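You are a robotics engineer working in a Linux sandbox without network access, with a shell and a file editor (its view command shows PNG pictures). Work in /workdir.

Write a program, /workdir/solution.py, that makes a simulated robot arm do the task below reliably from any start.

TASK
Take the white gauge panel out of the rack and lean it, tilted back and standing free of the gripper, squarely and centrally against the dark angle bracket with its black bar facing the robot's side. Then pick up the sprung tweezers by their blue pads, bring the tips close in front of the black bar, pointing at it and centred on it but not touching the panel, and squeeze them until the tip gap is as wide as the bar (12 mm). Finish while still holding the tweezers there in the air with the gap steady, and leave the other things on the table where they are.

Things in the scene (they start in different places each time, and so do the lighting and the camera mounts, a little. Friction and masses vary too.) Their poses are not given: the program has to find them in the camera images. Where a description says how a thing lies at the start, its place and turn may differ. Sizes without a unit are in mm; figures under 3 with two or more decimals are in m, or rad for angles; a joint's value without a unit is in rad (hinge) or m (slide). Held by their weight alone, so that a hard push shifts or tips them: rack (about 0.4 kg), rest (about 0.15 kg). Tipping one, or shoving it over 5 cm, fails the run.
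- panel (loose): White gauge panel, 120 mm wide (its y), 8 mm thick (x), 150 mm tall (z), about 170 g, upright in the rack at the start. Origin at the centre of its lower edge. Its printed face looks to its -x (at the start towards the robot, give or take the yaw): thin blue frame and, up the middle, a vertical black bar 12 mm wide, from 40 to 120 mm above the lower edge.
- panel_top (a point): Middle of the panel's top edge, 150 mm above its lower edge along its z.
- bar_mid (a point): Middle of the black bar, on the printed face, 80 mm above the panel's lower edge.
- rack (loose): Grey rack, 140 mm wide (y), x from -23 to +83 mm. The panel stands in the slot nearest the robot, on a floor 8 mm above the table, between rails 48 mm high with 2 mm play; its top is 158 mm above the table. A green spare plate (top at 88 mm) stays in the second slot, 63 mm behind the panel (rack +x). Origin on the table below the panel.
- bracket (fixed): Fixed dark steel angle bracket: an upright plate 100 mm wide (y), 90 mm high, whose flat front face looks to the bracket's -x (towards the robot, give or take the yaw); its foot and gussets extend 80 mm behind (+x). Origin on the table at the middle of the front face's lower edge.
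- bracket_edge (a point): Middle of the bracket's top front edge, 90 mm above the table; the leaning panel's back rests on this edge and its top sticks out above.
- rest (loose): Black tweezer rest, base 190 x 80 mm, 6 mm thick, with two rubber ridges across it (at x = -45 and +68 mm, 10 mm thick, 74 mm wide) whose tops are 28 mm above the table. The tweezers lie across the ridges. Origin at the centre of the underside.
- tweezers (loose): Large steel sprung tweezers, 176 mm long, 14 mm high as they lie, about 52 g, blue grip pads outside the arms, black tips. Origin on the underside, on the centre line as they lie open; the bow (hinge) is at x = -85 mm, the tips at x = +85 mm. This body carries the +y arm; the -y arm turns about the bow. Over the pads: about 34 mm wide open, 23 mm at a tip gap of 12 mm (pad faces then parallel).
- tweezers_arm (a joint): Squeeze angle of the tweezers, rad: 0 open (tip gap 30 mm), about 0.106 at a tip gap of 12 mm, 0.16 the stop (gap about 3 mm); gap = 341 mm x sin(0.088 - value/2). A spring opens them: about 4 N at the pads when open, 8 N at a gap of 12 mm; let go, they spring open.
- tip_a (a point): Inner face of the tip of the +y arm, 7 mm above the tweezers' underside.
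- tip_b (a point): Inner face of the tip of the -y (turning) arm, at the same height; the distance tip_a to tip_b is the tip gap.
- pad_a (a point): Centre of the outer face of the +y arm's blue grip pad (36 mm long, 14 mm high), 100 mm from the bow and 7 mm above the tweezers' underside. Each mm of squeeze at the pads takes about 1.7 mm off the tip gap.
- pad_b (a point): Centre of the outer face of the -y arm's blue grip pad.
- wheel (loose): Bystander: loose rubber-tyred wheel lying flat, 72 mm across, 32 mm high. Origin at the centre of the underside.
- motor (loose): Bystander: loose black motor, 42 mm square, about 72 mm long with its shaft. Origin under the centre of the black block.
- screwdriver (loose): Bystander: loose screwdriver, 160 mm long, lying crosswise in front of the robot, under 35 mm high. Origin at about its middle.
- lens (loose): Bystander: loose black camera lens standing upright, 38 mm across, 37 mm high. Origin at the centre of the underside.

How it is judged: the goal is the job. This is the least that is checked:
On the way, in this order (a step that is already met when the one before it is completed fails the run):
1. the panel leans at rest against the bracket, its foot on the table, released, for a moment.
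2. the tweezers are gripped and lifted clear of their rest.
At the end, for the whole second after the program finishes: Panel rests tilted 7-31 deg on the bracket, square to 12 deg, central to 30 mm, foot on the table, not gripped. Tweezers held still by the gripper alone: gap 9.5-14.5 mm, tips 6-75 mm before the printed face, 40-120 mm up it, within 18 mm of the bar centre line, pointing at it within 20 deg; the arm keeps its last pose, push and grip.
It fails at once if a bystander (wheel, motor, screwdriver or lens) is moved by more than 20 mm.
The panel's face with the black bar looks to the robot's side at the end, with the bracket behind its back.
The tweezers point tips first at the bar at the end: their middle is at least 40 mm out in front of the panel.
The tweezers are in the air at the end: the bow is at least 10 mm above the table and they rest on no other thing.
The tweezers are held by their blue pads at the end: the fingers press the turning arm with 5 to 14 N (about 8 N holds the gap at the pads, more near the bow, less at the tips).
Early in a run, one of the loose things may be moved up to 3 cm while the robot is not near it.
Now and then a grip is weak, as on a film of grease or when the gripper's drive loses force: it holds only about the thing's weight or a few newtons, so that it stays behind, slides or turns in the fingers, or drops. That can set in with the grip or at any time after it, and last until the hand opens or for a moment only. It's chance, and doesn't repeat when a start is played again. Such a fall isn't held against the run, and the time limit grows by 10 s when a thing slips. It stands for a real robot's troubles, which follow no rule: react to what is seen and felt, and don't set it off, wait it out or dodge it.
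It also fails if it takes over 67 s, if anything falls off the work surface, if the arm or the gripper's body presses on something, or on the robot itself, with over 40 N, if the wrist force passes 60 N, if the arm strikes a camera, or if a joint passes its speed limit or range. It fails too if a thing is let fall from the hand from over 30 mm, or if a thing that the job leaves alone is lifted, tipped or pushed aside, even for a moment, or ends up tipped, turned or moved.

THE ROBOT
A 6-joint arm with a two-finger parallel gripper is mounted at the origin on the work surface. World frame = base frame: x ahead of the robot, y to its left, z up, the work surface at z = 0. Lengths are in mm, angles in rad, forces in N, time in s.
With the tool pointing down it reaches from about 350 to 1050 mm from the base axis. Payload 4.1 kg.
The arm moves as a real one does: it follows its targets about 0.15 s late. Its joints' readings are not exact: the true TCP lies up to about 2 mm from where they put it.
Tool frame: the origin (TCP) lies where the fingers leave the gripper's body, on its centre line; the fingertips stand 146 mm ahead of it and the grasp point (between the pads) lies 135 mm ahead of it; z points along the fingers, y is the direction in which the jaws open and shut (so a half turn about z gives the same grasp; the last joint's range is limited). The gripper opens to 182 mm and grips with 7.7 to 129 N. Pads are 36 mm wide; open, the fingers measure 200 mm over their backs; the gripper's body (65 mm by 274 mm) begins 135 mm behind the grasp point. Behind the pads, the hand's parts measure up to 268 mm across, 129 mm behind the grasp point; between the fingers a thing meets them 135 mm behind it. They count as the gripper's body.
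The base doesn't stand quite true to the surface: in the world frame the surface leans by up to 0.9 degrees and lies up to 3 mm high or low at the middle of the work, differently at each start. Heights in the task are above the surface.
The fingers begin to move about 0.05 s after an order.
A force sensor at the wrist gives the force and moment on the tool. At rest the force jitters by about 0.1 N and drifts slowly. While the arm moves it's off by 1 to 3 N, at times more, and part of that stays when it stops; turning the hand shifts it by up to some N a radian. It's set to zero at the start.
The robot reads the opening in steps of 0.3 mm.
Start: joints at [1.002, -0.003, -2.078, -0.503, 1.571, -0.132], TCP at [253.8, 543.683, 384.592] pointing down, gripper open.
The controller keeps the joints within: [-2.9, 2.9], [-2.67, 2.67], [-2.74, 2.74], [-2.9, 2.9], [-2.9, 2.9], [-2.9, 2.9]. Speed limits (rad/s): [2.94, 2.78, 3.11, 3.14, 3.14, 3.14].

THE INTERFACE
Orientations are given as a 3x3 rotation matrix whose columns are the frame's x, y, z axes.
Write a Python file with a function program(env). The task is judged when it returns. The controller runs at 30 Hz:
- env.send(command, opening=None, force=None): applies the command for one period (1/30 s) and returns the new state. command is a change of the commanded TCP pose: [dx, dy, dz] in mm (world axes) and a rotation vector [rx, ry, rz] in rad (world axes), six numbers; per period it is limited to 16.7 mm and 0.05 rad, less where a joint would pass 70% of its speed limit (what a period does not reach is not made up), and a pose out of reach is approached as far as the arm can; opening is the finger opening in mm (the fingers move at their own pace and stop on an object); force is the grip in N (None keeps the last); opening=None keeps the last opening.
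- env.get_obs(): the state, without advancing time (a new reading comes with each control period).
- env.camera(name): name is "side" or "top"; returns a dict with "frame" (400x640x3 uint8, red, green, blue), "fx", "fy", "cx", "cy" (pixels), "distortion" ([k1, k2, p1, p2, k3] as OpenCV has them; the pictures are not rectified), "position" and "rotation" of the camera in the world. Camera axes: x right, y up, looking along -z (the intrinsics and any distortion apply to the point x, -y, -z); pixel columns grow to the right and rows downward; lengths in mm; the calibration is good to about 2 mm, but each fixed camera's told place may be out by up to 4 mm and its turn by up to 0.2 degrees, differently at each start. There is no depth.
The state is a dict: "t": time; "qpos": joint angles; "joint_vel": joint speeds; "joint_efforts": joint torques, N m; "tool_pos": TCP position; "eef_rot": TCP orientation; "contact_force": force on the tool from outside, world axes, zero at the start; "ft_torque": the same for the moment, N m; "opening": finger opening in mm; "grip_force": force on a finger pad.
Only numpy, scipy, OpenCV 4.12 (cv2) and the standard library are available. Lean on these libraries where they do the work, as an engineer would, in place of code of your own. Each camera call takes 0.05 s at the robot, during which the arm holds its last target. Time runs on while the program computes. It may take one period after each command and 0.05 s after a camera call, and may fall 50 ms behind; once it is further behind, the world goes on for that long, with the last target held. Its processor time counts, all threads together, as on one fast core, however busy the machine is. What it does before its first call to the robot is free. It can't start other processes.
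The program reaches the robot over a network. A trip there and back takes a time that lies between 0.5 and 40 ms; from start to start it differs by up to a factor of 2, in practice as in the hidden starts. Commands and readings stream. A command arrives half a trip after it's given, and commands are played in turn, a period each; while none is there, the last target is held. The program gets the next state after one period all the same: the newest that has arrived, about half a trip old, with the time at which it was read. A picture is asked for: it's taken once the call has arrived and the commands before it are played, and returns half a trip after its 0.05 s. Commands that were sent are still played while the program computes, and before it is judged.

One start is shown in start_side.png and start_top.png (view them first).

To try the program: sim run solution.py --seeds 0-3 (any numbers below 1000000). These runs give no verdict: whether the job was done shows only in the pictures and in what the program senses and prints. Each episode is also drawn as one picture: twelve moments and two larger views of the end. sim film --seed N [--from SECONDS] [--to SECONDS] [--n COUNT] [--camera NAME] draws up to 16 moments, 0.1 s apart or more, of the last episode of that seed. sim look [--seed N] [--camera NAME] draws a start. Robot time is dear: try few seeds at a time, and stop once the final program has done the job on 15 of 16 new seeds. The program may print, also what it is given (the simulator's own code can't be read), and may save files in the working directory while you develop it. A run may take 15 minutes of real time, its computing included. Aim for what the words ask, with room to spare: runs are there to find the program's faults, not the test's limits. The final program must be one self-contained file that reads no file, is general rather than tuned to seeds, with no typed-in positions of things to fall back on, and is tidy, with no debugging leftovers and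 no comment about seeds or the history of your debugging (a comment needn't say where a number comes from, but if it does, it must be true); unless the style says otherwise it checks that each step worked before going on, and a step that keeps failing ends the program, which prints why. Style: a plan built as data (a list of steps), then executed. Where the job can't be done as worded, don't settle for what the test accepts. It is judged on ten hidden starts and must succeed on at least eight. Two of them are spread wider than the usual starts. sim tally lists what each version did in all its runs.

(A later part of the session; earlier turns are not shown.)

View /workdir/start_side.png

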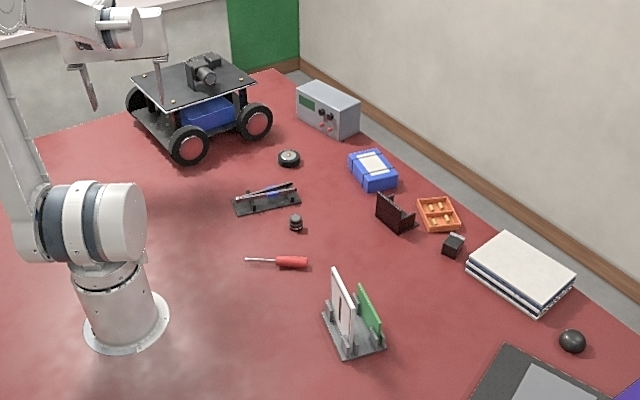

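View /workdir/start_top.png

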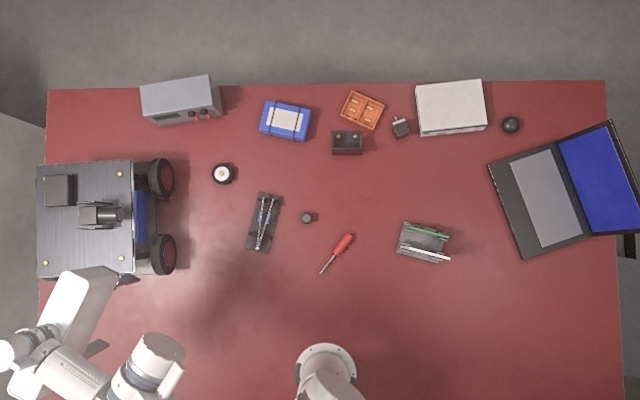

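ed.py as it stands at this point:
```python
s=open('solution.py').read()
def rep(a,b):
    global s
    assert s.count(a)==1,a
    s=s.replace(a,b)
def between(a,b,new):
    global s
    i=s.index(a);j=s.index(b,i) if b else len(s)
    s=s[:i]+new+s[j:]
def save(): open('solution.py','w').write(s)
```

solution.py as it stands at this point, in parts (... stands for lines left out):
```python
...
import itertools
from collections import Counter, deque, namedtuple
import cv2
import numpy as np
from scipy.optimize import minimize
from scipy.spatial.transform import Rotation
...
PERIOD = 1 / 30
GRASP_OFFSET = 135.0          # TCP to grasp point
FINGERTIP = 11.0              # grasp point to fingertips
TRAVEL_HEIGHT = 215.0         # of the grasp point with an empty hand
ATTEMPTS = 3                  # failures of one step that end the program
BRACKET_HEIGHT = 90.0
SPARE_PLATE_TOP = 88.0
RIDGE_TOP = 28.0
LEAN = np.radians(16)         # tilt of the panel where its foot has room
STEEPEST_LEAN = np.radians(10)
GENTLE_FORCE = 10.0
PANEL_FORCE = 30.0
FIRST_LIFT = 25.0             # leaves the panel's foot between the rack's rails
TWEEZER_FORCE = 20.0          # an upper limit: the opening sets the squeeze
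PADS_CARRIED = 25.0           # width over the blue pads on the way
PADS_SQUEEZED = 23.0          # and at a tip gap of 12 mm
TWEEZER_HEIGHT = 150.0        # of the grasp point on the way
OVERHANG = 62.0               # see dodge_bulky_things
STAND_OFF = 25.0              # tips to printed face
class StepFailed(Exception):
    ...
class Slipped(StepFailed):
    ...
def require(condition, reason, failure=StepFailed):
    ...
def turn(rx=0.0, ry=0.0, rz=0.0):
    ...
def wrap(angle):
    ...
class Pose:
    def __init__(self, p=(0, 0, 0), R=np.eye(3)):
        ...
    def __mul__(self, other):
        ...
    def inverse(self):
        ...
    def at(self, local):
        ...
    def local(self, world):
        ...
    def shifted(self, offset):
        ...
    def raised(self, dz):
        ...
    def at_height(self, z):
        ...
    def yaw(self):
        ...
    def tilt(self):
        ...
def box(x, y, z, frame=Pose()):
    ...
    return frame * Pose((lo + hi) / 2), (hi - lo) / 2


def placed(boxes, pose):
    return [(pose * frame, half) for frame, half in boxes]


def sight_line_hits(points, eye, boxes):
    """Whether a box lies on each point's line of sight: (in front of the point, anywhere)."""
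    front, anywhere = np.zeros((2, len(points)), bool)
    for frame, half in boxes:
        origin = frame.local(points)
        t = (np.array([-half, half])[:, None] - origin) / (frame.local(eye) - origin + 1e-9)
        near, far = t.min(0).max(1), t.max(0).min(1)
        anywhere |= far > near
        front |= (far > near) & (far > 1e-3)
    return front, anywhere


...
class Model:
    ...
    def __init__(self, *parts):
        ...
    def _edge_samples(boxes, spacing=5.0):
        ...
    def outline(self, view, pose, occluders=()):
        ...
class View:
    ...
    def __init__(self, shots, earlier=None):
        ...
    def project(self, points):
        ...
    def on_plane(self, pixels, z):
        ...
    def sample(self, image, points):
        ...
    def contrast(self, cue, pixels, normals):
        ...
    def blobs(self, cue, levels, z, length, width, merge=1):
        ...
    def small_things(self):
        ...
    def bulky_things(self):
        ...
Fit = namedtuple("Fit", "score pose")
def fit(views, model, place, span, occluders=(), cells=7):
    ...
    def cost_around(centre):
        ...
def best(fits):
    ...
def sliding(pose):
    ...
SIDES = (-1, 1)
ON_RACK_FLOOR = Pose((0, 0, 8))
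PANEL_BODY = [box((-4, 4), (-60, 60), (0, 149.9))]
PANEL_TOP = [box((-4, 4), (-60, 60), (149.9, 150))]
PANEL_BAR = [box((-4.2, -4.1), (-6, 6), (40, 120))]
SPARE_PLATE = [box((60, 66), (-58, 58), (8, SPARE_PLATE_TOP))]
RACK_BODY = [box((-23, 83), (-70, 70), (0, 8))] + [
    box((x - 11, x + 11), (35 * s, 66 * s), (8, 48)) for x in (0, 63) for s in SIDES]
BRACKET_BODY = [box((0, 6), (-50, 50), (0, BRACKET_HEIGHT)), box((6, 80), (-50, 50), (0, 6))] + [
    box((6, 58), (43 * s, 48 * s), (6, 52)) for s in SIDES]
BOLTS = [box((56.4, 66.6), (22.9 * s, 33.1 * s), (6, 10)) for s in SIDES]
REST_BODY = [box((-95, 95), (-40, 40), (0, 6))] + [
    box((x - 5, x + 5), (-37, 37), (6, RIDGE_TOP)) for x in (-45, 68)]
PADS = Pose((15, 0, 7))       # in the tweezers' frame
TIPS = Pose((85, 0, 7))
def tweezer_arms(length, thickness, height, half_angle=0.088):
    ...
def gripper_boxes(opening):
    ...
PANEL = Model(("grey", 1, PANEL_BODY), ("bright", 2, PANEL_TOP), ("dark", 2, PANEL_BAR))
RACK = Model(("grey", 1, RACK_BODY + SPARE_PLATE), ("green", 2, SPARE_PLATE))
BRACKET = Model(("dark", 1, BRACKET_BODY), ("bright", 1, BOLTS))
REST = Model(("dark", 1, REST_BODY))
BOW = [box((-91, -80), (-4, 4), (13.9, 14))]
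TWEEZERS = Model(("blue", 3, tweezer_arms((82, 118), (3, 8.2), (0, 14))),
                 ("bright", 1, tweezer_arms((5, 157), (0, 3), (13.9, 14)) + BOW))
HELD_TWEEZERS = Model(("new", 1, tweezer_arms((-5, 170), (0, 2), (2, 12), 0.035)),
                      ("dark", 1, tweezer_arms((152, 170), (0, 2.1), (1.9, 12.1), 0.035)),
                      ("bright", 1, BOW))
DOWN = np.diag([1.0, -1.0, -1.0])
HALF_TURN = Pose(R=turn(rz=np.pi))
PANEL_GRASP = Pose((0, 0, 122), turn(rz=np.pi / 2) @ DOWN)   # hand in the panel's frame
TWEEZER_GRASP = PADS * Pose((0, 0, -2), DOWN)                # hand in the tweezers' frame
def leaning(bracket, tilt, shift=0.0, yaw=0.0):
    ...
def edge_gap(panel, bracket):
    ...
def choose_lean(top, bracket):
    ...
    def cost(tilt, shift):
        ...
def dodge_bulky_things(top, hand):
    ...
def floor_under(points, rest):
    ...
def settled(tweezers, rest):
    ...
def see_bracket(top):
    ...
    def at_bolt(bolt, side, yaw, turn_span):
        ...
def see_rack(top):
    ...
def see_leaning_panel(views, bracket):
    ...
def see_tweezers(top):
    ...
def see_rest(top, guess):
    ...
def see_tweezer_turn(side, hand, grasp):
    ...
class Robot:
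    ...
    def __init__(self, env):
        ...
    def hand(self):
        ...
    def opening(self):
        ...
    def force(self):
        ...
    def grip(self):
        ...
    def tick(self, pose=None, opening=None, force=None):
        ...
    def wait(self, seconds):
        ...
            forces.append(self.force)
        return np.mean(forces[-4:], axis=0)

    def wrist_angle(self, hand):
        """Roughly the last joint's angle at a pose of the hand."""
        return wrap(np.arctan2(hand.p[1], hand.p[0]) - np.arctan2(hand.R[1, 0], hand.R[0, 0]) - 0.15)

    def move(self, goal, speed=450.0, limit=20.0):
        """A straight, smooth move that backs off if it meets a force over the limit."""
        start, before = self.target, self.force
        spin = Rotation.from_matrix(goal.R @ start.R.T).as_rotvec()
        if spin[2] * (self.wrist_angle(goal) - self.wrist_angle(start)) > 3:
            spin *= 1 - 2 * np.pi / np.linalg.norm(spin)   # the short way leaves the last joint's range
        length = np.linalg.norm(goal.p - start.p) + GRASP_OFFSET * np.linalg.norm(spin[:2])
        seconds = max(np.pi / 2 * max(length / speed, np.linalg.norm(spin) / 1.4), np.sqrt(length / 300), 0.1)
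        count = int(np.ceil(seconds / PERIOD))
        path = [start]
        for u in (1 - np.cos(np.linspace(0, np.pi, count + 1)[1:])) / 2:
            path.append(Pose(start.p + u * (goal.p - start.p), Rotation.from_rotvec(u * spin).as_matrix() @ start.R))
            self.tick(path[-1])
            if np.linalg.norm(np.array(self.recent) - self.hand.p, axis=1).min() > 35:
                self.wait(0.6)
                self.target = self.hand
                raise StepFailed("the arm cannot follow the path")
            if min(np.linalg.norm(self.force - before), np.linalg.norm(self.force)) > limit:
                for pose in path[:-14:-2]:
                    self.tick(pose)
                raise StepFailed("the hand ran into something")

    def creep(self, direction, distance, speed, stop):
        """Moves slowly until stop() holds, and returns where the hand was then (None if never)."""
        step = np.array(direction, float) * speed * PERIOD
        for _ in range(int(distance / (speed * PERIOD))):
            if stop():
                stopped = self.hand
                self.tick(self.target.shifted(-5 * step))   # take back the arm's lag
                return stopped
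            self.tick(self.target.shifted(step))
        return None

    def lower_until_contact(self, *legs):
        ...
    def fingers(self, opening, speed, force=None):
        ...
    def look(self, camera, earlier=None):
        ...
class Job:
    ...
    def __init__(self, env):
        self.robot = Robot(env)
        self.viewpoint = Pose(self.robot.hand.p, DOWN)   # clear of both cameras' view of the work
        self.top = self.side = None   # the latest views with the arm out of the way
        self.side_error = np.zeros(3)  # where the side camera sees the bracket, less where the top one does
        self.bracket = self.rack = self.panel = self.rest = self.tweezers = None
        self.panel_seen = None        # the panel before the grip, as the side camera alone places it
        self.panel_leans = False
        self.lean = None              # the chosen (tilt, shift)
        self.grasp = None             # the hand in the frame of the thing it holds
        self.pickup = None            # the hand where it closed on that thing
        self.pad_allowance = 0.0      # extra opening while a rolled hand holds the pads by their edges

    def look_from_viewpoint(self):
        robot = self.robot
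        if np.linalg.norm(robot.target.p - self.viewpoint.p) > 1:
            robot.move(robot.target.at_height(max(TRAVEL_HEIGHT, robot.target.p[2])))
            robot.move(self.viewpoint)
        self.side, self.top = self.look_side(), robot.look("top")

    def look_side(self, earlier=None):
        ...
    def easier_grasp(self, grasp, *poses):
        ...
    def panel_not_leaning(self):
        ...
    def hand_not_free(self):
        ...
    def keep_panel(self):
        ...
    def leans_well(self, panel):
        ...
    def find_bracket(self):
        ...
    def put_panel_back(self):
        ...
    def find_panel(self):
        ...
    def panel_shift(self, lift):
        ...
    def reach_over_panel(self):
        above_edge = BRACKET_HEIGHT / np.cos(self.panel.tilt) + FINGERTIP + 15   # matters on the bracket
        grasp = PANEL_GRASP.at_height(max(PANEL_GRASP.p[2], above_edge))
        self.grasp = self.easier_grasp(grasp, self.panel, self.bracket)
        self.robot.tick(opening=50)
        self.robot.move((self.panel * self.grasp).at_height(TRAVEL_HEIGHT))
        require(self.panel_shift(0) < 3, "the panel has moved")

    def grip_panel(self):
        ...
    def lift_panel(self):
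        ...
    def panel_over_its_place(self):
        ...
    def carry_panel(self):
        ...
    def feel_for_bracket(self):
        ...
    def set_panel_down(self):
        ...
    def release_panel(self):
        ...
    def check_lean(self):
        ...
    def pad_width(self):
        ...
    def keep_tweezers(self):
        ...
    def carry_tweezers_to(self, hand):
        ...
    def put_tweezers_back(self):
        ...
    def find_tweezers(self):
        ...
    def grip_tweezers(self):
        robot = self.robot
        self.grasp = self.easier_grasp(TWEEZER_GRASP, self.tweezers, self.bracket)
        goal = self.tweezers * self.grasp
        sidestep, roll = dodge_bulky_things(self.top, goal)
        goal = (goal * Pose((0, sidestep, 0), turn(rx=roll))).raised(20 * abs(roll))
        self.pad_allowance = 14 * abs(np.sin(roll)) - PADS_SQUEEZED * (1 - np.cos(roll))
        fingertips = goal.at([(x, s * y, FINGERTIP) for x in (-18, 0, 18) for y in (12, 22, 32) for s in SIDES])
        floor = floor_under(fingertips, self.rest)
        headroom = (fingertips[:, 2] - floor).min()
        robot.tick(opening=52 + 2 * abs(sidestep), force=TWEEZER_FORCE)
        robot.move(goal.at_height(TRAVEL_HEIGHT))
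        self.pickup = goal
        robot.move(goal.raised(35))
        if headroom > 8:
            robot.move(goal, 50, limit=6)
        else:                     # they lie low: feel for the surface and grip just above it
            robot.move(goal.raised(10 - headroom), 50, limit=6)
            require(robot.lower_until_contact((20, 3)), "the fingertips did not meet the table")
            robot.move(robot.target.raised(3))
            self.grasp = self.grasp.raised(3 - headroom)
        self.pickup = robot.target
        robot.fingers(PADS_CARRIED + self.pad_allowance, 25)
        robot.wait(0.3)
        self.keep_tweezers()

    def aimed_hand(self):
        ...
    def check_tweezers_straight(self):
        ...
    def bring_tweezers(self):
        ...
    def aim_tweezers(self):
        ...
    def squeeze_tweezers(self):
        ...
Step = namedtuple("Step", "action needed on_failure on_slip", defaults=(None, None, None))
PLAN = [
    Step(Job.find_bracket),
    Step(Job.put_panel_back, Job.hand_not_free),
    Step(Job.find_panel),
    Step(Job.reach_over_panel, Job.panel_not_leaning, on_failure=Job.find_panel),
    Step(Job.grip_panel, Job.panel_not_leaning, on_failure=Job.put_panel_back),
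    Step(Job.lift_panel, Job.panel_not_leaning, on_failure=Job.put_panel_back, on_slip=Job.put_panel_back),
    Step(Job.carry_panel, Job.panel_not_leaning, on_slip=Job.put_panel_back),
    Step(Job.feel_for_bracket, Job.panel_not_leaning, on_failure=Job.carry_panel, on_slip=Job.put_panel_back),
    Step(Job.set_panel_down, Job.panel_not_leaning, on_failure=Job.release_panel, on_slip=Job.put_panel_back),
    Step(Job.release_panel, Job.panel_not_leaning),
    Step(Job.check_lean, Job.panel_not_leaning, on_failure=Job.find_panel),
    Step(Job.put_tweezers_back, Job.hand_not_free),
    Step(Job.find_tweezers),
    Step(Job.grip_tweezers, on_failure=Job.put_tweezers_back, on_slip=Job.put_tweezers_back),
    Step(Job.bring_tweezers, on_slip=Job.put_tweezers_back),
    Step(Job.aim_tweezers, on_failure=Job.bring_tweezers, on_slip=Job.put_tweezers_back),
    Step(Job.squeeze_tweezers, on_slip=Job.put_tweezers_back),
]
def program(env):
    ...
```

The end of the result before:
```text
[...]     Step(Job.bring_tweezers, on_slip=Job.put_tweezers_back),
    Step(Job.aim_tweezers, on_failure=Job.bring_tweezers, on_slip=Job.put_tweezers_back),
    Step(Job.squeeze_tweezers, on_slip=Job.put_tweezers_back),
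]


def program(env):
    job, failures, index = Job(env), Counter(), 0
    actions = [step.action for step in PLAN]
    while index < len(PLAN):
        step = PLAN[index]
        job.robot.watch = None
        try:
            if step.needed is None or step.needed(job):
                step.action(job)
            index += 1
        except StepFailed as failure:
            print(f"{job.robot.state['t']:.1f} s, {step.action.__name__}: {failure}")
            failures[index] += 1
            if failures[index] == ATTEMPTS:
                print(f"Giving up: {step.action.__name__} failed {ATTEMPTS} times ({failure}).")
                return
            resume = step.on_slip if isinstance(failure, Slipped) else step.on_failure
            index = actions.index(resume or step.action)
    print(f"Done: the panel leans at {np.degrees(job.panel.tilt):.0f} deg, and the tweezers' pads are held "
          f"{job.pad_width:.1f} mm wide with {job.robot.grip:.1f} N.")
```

```bash
cd /workdir; python3 - <<'E'
from ed import rep,between,save
rep('''    def move(self, goal, speed=450.0, limit=20.0):
        """A straight, smooth move that backs off if it meets a force over the limit."""''','''    def move(self, goal, speed=450.0, limit=20.0, line=straight):
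        """A smooth move that backs off if it meets a force over the limit."""''')
rep("Pose(start.p + u * (goal.p - start.p), Rotation","Pose(line(start.p, goal.p, u), Rotation")
rep('''def sight_line_hits''','''def straight(a, b, u):
    return a + u * (b - a)


def around_base(a, b, u):
    a, b = (np.array([np.hypot(p[0], p[1]), np.arctan2(p[1], p[0]), p[2]]) for p in (a, b))
    radius, azimuth, z = straight(a, b, u)
    return radius * np.cos(azimuth), radius * np.sin(azimuth), z


def sight_line_hits''')
rep('''    def creep(''','''    def travel(self, goal):
        """Takes the empty hand over the things on the table to a pose above them."""
        if self.target.p[2] < TRAVEL_HEIGHT:
            self.move(self.target.at_height(TRAVEL_HEIGHT))
        self.move(goal, line=around_base)
        for _ in range(20):
            if np.linalg.norm(self.hand.p - goal.p) < 5:
                return
            self.tick()
        self.target = self.hand
        raise StepFailed("the arm stopped short of its goal")

    def creep(''')
rep('''            robot.move(robot.target.at_height(max(TRAVEL_HEIGHT, robot.target.p[2])))
            robot.move(self.viewpoint)
''','''            robot.travel(self.viewpoint)
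''')
rep("self.robot.move((self.panel * self.grasp).at_height(TRAVEL_HEIGHT))","self.robot.travel((self.panel * self.grasp).at_height(TRAVEL_HEIGHT))")
rep("robot.move(goal.at_height(TRAVEL_HEIGHT))","robot.travel(goal.at_height(TRAVEL_HEIGHT))")
rep('''        self.top = self.side = None   # the latest views with the arm out of the way
        self.side_error = np.zeros(3)  # where the side camera sees the bracket, less where the top one does
''','''        self.side_error = np.zeros(3)   # where the side camera sees the bracket, less where the top one does
        self.top = self.side = None   # the latest views with the arm out of the way
''')
save()
E
sim run solution.py --seeds 100-103 | grep -v printed
```

```text
seed 100: ran (31.98 s, 0.4 s of it while the program computed)
  peaks (forces smoothed over 0.04 s; joint_speed as a share of its limit): {'wrist_N': 9.3, 'joint_speed': 0.31}
    Done: the panel leans at 15 deg, and the tweezers' pads are held 23.0 mm wide with 7.8 N.
seed 101: ran (31.72 s, 0.33 s of it while the program computed)
  peaks (forces smoothed over 0.04 s; joint_speed as a share of its limit): {'wrist_N': 8.93, 'joint_speed': 0.38}
    Done: the panel leans at 15 deg, and the tweezers' pads are held 23.0 mm wide with 8.0 N.
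seed 102: ran (32.27 s, 0.46 s of it while the program computed)
  peaks (forces smoothed over 0.04 s; joint_speed as a share of its limit): {'wrist_N': 10.22, 'joint_speed': 0.4}
    Done: the panel leans at 15 deg, and the tweezers' pads are held 23.0 mm wide with 7.7 N.
seed 103: ran (32.08 s, 0.53 s of it while the program computed)
  peaks (forces smoothed over 0.04 s; joint_speed as a share of its limit): {'wrist_N': 9.27, 'joint_speed': 0.34}
    Done: the panel leans at 15 deg, and the tweezers' pads are held 23.0 mm wide with 8.1 N.
seed 100 drawn, picture: /workdir/pics/film_66_100.png
seed 101 drawn, picture: /workdir/pics/film_66_101.png
seed 102 drawn, picture: /workdir/pics/film_66_102.png
seed 103 drawn, picture: /workdir/pics/film_66_103.png
4 run
```

```bash
cd /workdir; sim run solution.py --seeds 104-115 | grep -v -e printed -e drawn | sed 's/(forces.*limit)//'
cat > fin.py <<'E'
import cv2,glob,sys,numpy as np,os
a,b=int(sys.argv[1]),int(sys.argv[2]);ims=[]
for s in range(a,b+1):
    im=cv2.imread(max(glob.glob(f'pics/film_*_{s}.png'),key=os.path.getmtime))
    st=cv2.resize(im[0:225,0:300],(600,450),interpolation=cv2.INTER_CUBIC);en=im[675:1125,600:1200]
    p=np.hstack([st[130:400,170:480],en[130:400,170:480]]);cv2.putText(p,str(s),(5,20),0,.6,(0,255,255),2);ims.append(p)
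for k in range(0,len(ims),8):
    cv2.imwrite(f'pics/f{k//8}.png',cv2.resize(np.vstack([np.hstack(ims[k+i:k+i+2]) for i in range(0,8,2)]),None,fx=1.55,fy=1.55,interpolation=cv2.INTER_CUBIC))
E
python3 fin.py 100 115
```

View /workdir/pics/f0.png

View /workdir/pics/f1.png

```text
seed 104: ran (31.38 s, 0.6 s of it while the program computed)
  peaks : {'wrist_N': 11.25, 'joint_speed': 0.33}
    Done: the panel leans at 16 deg, and the tweezers' pads are held 23.0 mm wide with 8.2 N.
seed 105: ran (31.98 s, 0.53 s of it while the program computed)
  peaks : {'wrist_N': 11.7, 'joint_speed': 0.41}
    Done: the panel leans at 15 deg, and the tweezers' pads are held 23.0 mm wide with 7.5 N.
seed 106: ran (31.45 s, 0.42 s of it while the program computed)
  peaks : {'wrist_N': 9.95, 'joint_speed': 0.34}
    Done: the panel leans at 16 deg, and the tweezers' pads are held 23.0 mm wide with 7.7 N.
seed 107: ran (31.88 s, 0.38 s of it while the program computed)
  peaks : {'wrist_N': 8.9, 'joint_speed': 0.36}
    Done: the panel leans at 15 deg, and the tweezers' pads are held 23.0 mm wide with 7.9 N.
seed 108: ran (30.77 s, 0.41 s of it while the program computed)
  peaks : {'wrist_N': 10.35, 'joint_speed': 0.33}
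    Done: the panel leans at 15 deg, and the tweezers' pads are held 23.0 mm wide with 8.0 N.
seed 109: ran (31.32 s, 0.33 s of it while the program computed)
  peaks : {'wrist_N': 8.42, 'joint_speed': 0.42}
    Done: the panel leans at 16 deg, and the tweezers' pads are held 23.0 mm wide with 8.1 N.
seed 110: ran (56.68 s, 1.07 s of it while the program computed)
  peaks : {'wrist_N': 12.1, 'joint_speed': 0.4}
    27.9 s, bring_tweezers: the tweezers have turned in the fingers
    41.6 s, bring_tweezers: the tweezers have turned in the fingers
    55.3 s, bring_tweezers: the tweezers have turned in the fingers
    Giving up: bring_tweezers failed 3 times (the tweezers have turned in the fingers).
seed 111: ran (18.47 s, 0.05 s of it while the program computed)
  peaks : {'wrist_N': 1.58, 'joint_speed': 0.29}
    3.7 s, reach_over_panel: the panel has moved
    10.4 s, reach_over_panel: the panel has moved
    17.0 s, reach_over_panel: the panel has moved
    Giving up: reach_over_panel failed 3 times (the panel has moved).
seed 112: ran (66.88 s, 0.69 s of it while the program computed)
  peaks : {'wrist_N': 12.17, 'joint_speed': 0.27}
    31.4 s, grip_tweezers: the fingertips did not meet the table
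    48.2 s, bring_tweezers: the tweezers have turned in the fingers
    Done: the panel leans at 15 deg, and the tweezers' pads are held 23.0 mm wide with 7.8 N.
seed 113: ran (39.9 s, 0.35 s of it while the program computed)
  peaks : {'wrist_N': 9.22, 'joint_speed': 0.38}
    4.8 s, reach_over_panel: the arm stopped short of its goal
    Done: the panel leans at 16 deg, and the tweezers' pads are held 23.0 mm wide with 7.8 N.
seed 114: ran (22.62 s)
  peaks : {'wrist_N': 1.52, 'joint_speed': 0.29}
    4.5 s, reach_over_panel: the arm stopped short of its goal
    8.4 s, find_panel: the arm stopped short of its goal
    12.9 s, reach_over_panel: the arm stopped short of its goal
    16.9 s, find_panel: the arm stopped short of its goal
    21.3 s, reach_over_panel: the arm stopped short of its goal
    Giving up: reach_over_panel failed 3 times (the arm stopped short of its goal).
seed 115: ran (30.91 s, 0.44 s of it while the program computed)
  peaks : {'wrist_N': 11.1, 'joint_speed': 0.35}
    Done: the panel leans at 15 deg, and the tweezers' pads are held 23.0 mm wide with 7.8 N.
12 run
```

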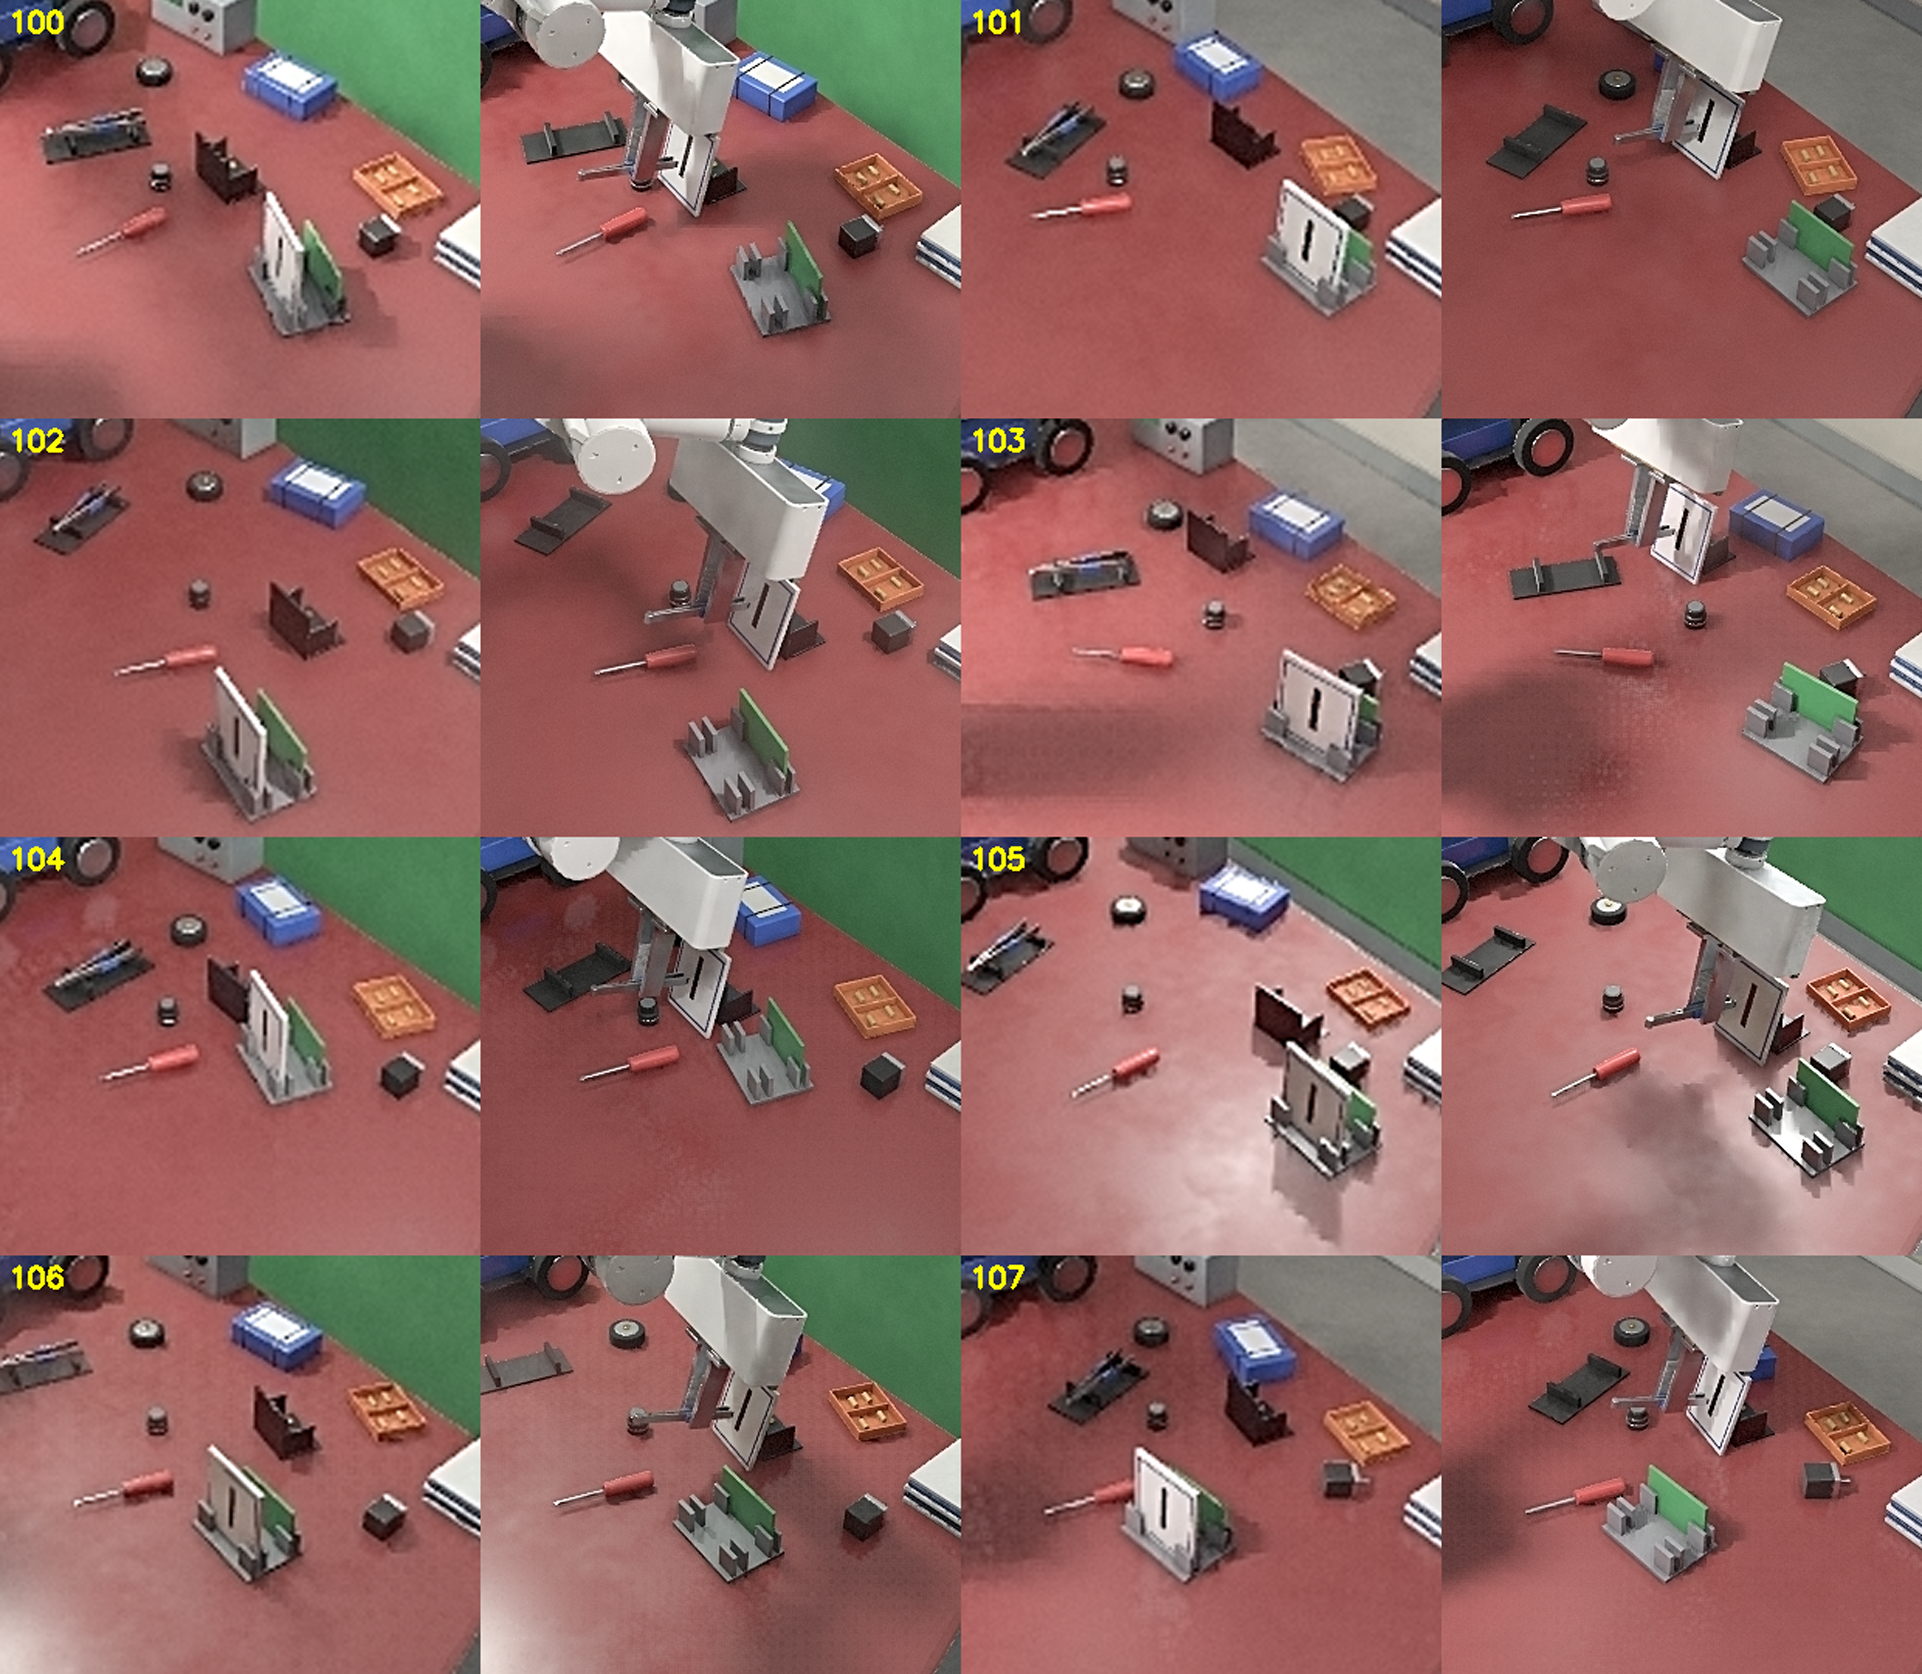

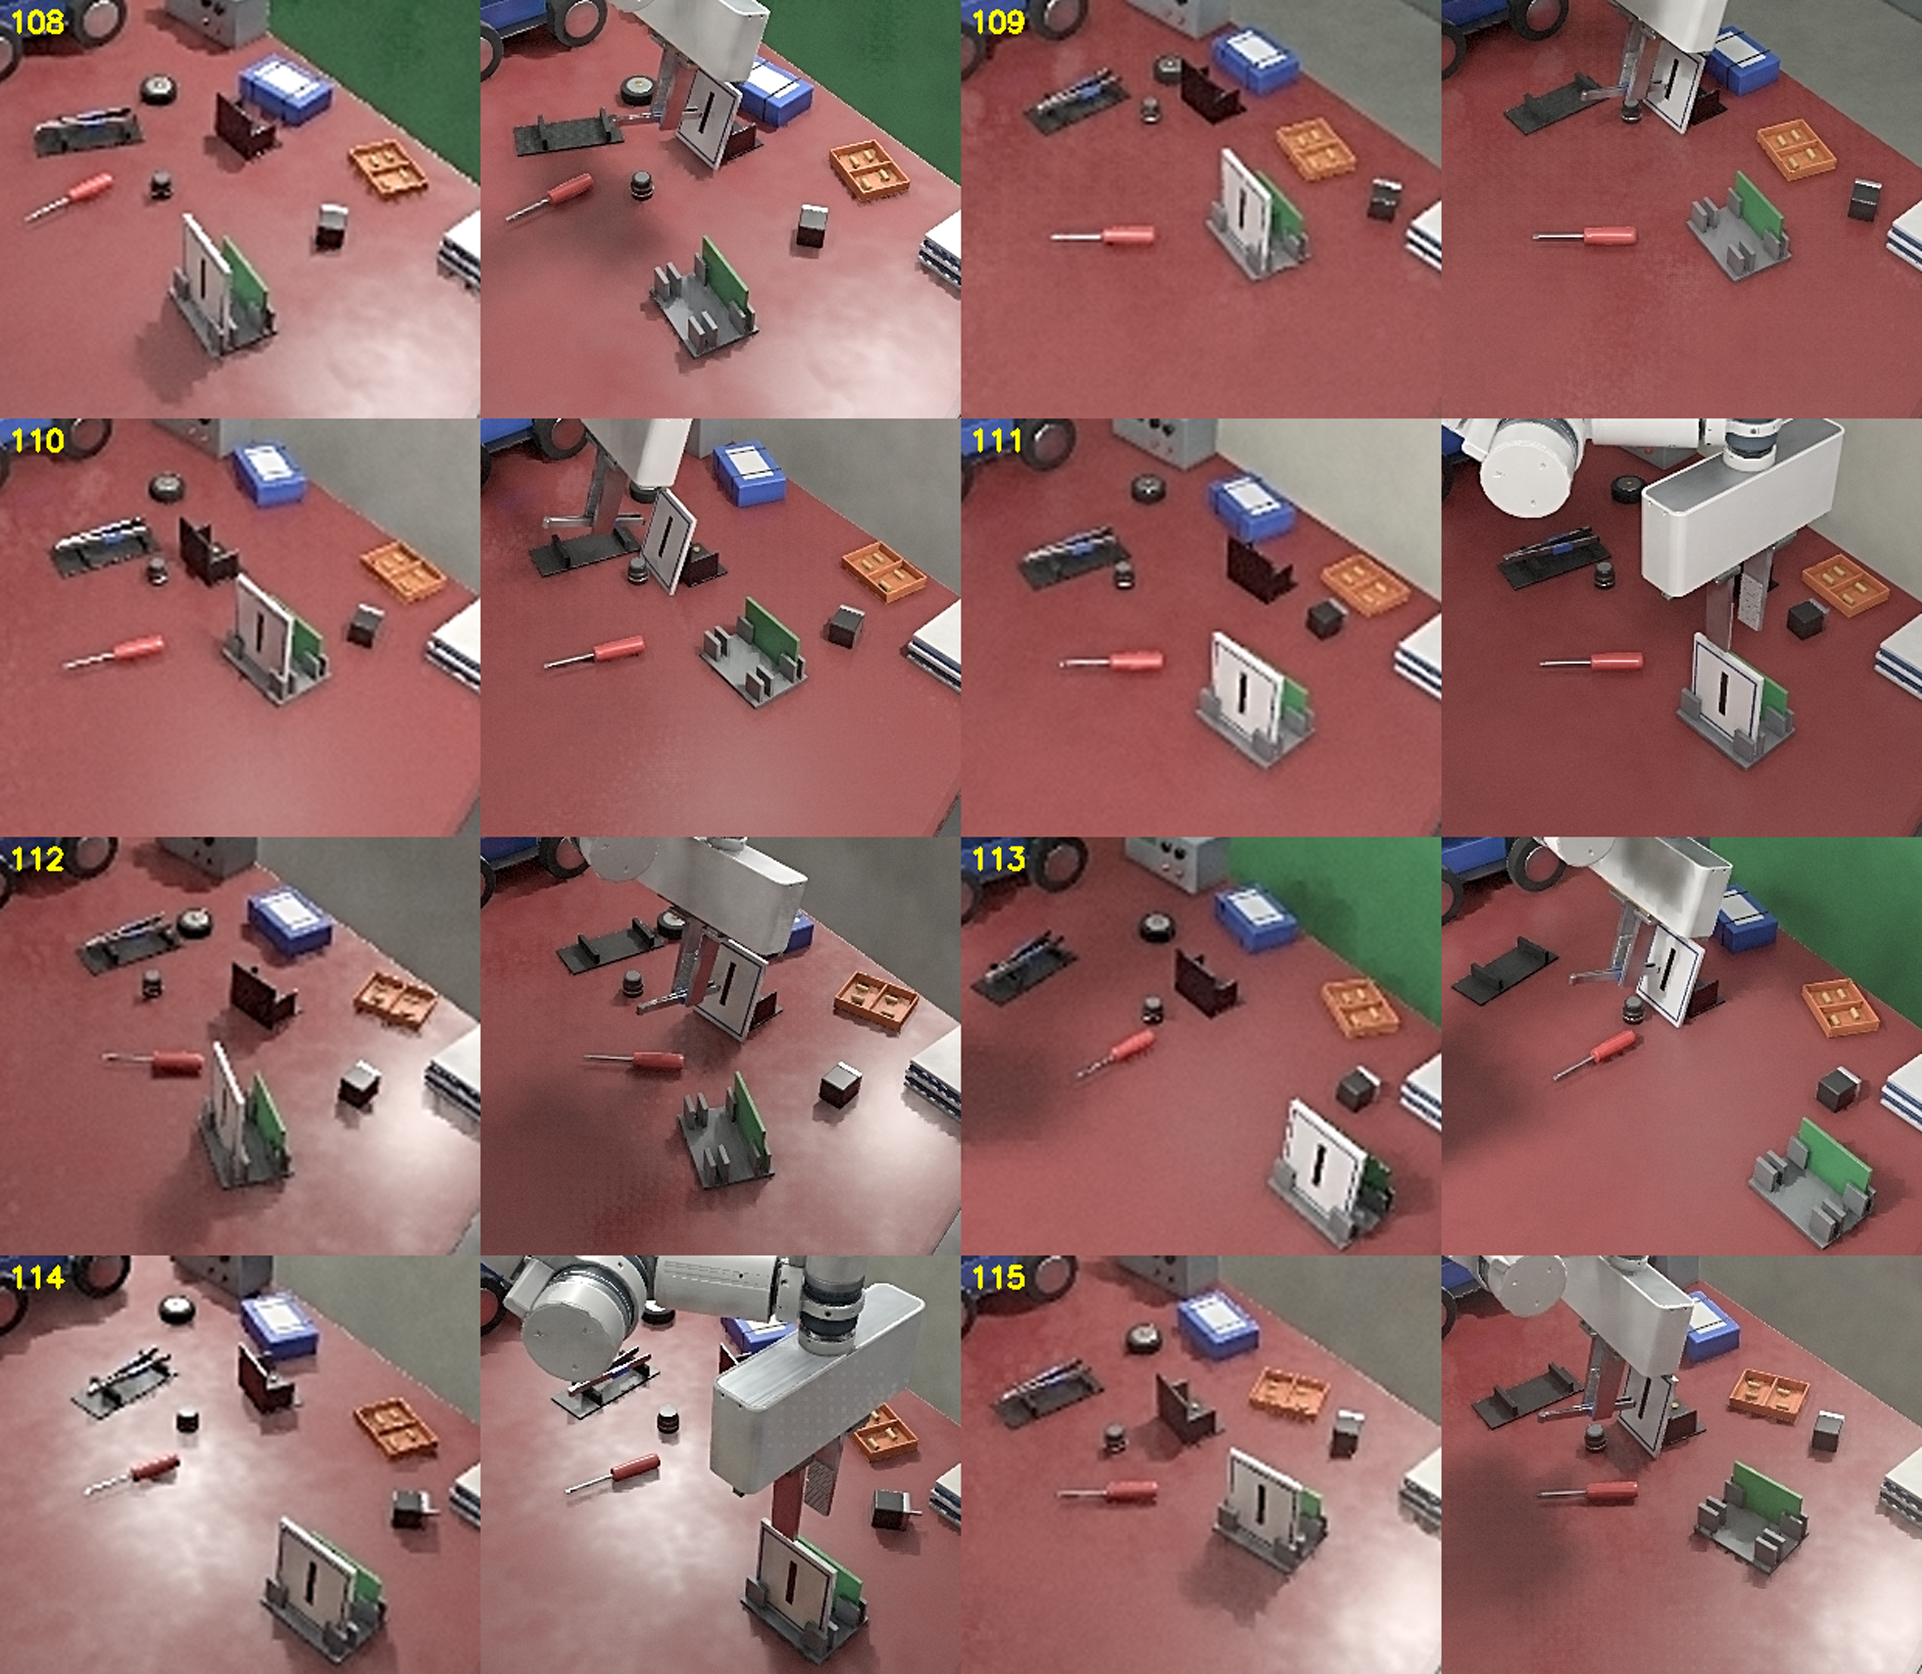

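```bash
cd /workdir; python3 - <<'E'
from ed import rep,between,save
rep("        length = np.linalg.norm(goal.p - start.p) + GRASP_OFFSET * np.linalg.norm(spin[:2])\n",
"""        steps = np.diff([line(start.p, goal.p, u) for u in np.linspace(0, 1, 11)], axis=0)
        length = 10 * np.linalg.norm(steps, axis=1).max() + GRASP_OFFSET * np.linalg.norm(spin[:2])
""")
save()
E
cat solution.py dbg.py > dev.py; echo "ATTEMPTS=1" >> dev.py; cat rec.py >> dev.py; sim run dev.py --seeds 110-112 | grep -v -e printed -e drawn -e peaks
```

```text
seed 110: ran (30.12 s, 0.76 s of it while the program computed)
    choose_lean (16, 0)
    lean 0.64 tilt 16.9 yaw -0.6 y 0.3
    dodge_bulky_things [0. 0.]
    see_tweezer_turn 0.45 -19.1
    28.5 s, bring_tweezers: the tweezers have turned in the fingers
    Giving up: bring_tweezers failed 1 times (the tweezers have turned in the fingers).
    log 53306
seed 111: ran (5.77 s, 0.15 s of it while the program computed)
    choose_lean (16, 0)
    4.2 s, reach_over_panel: the panel has moved
    Giving up: reach_over_panel failed 1 times (the panel has moved).
    log 34374
seed 112: ran (33.3 s, 0.47 s of it while the program computed)
    choose_lean (16, 0)
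    lean 0.71 tilt 15.3 yaw 0.2 y -0.5
    dodge_bulky_things [0. 0.]
    31.9 s, grip_tweezers: the fingertips did not meet the table
    Giving up: grip_tweezers failed 1 times (the fingertips did not meet the table).
    log 51496
3 run
```

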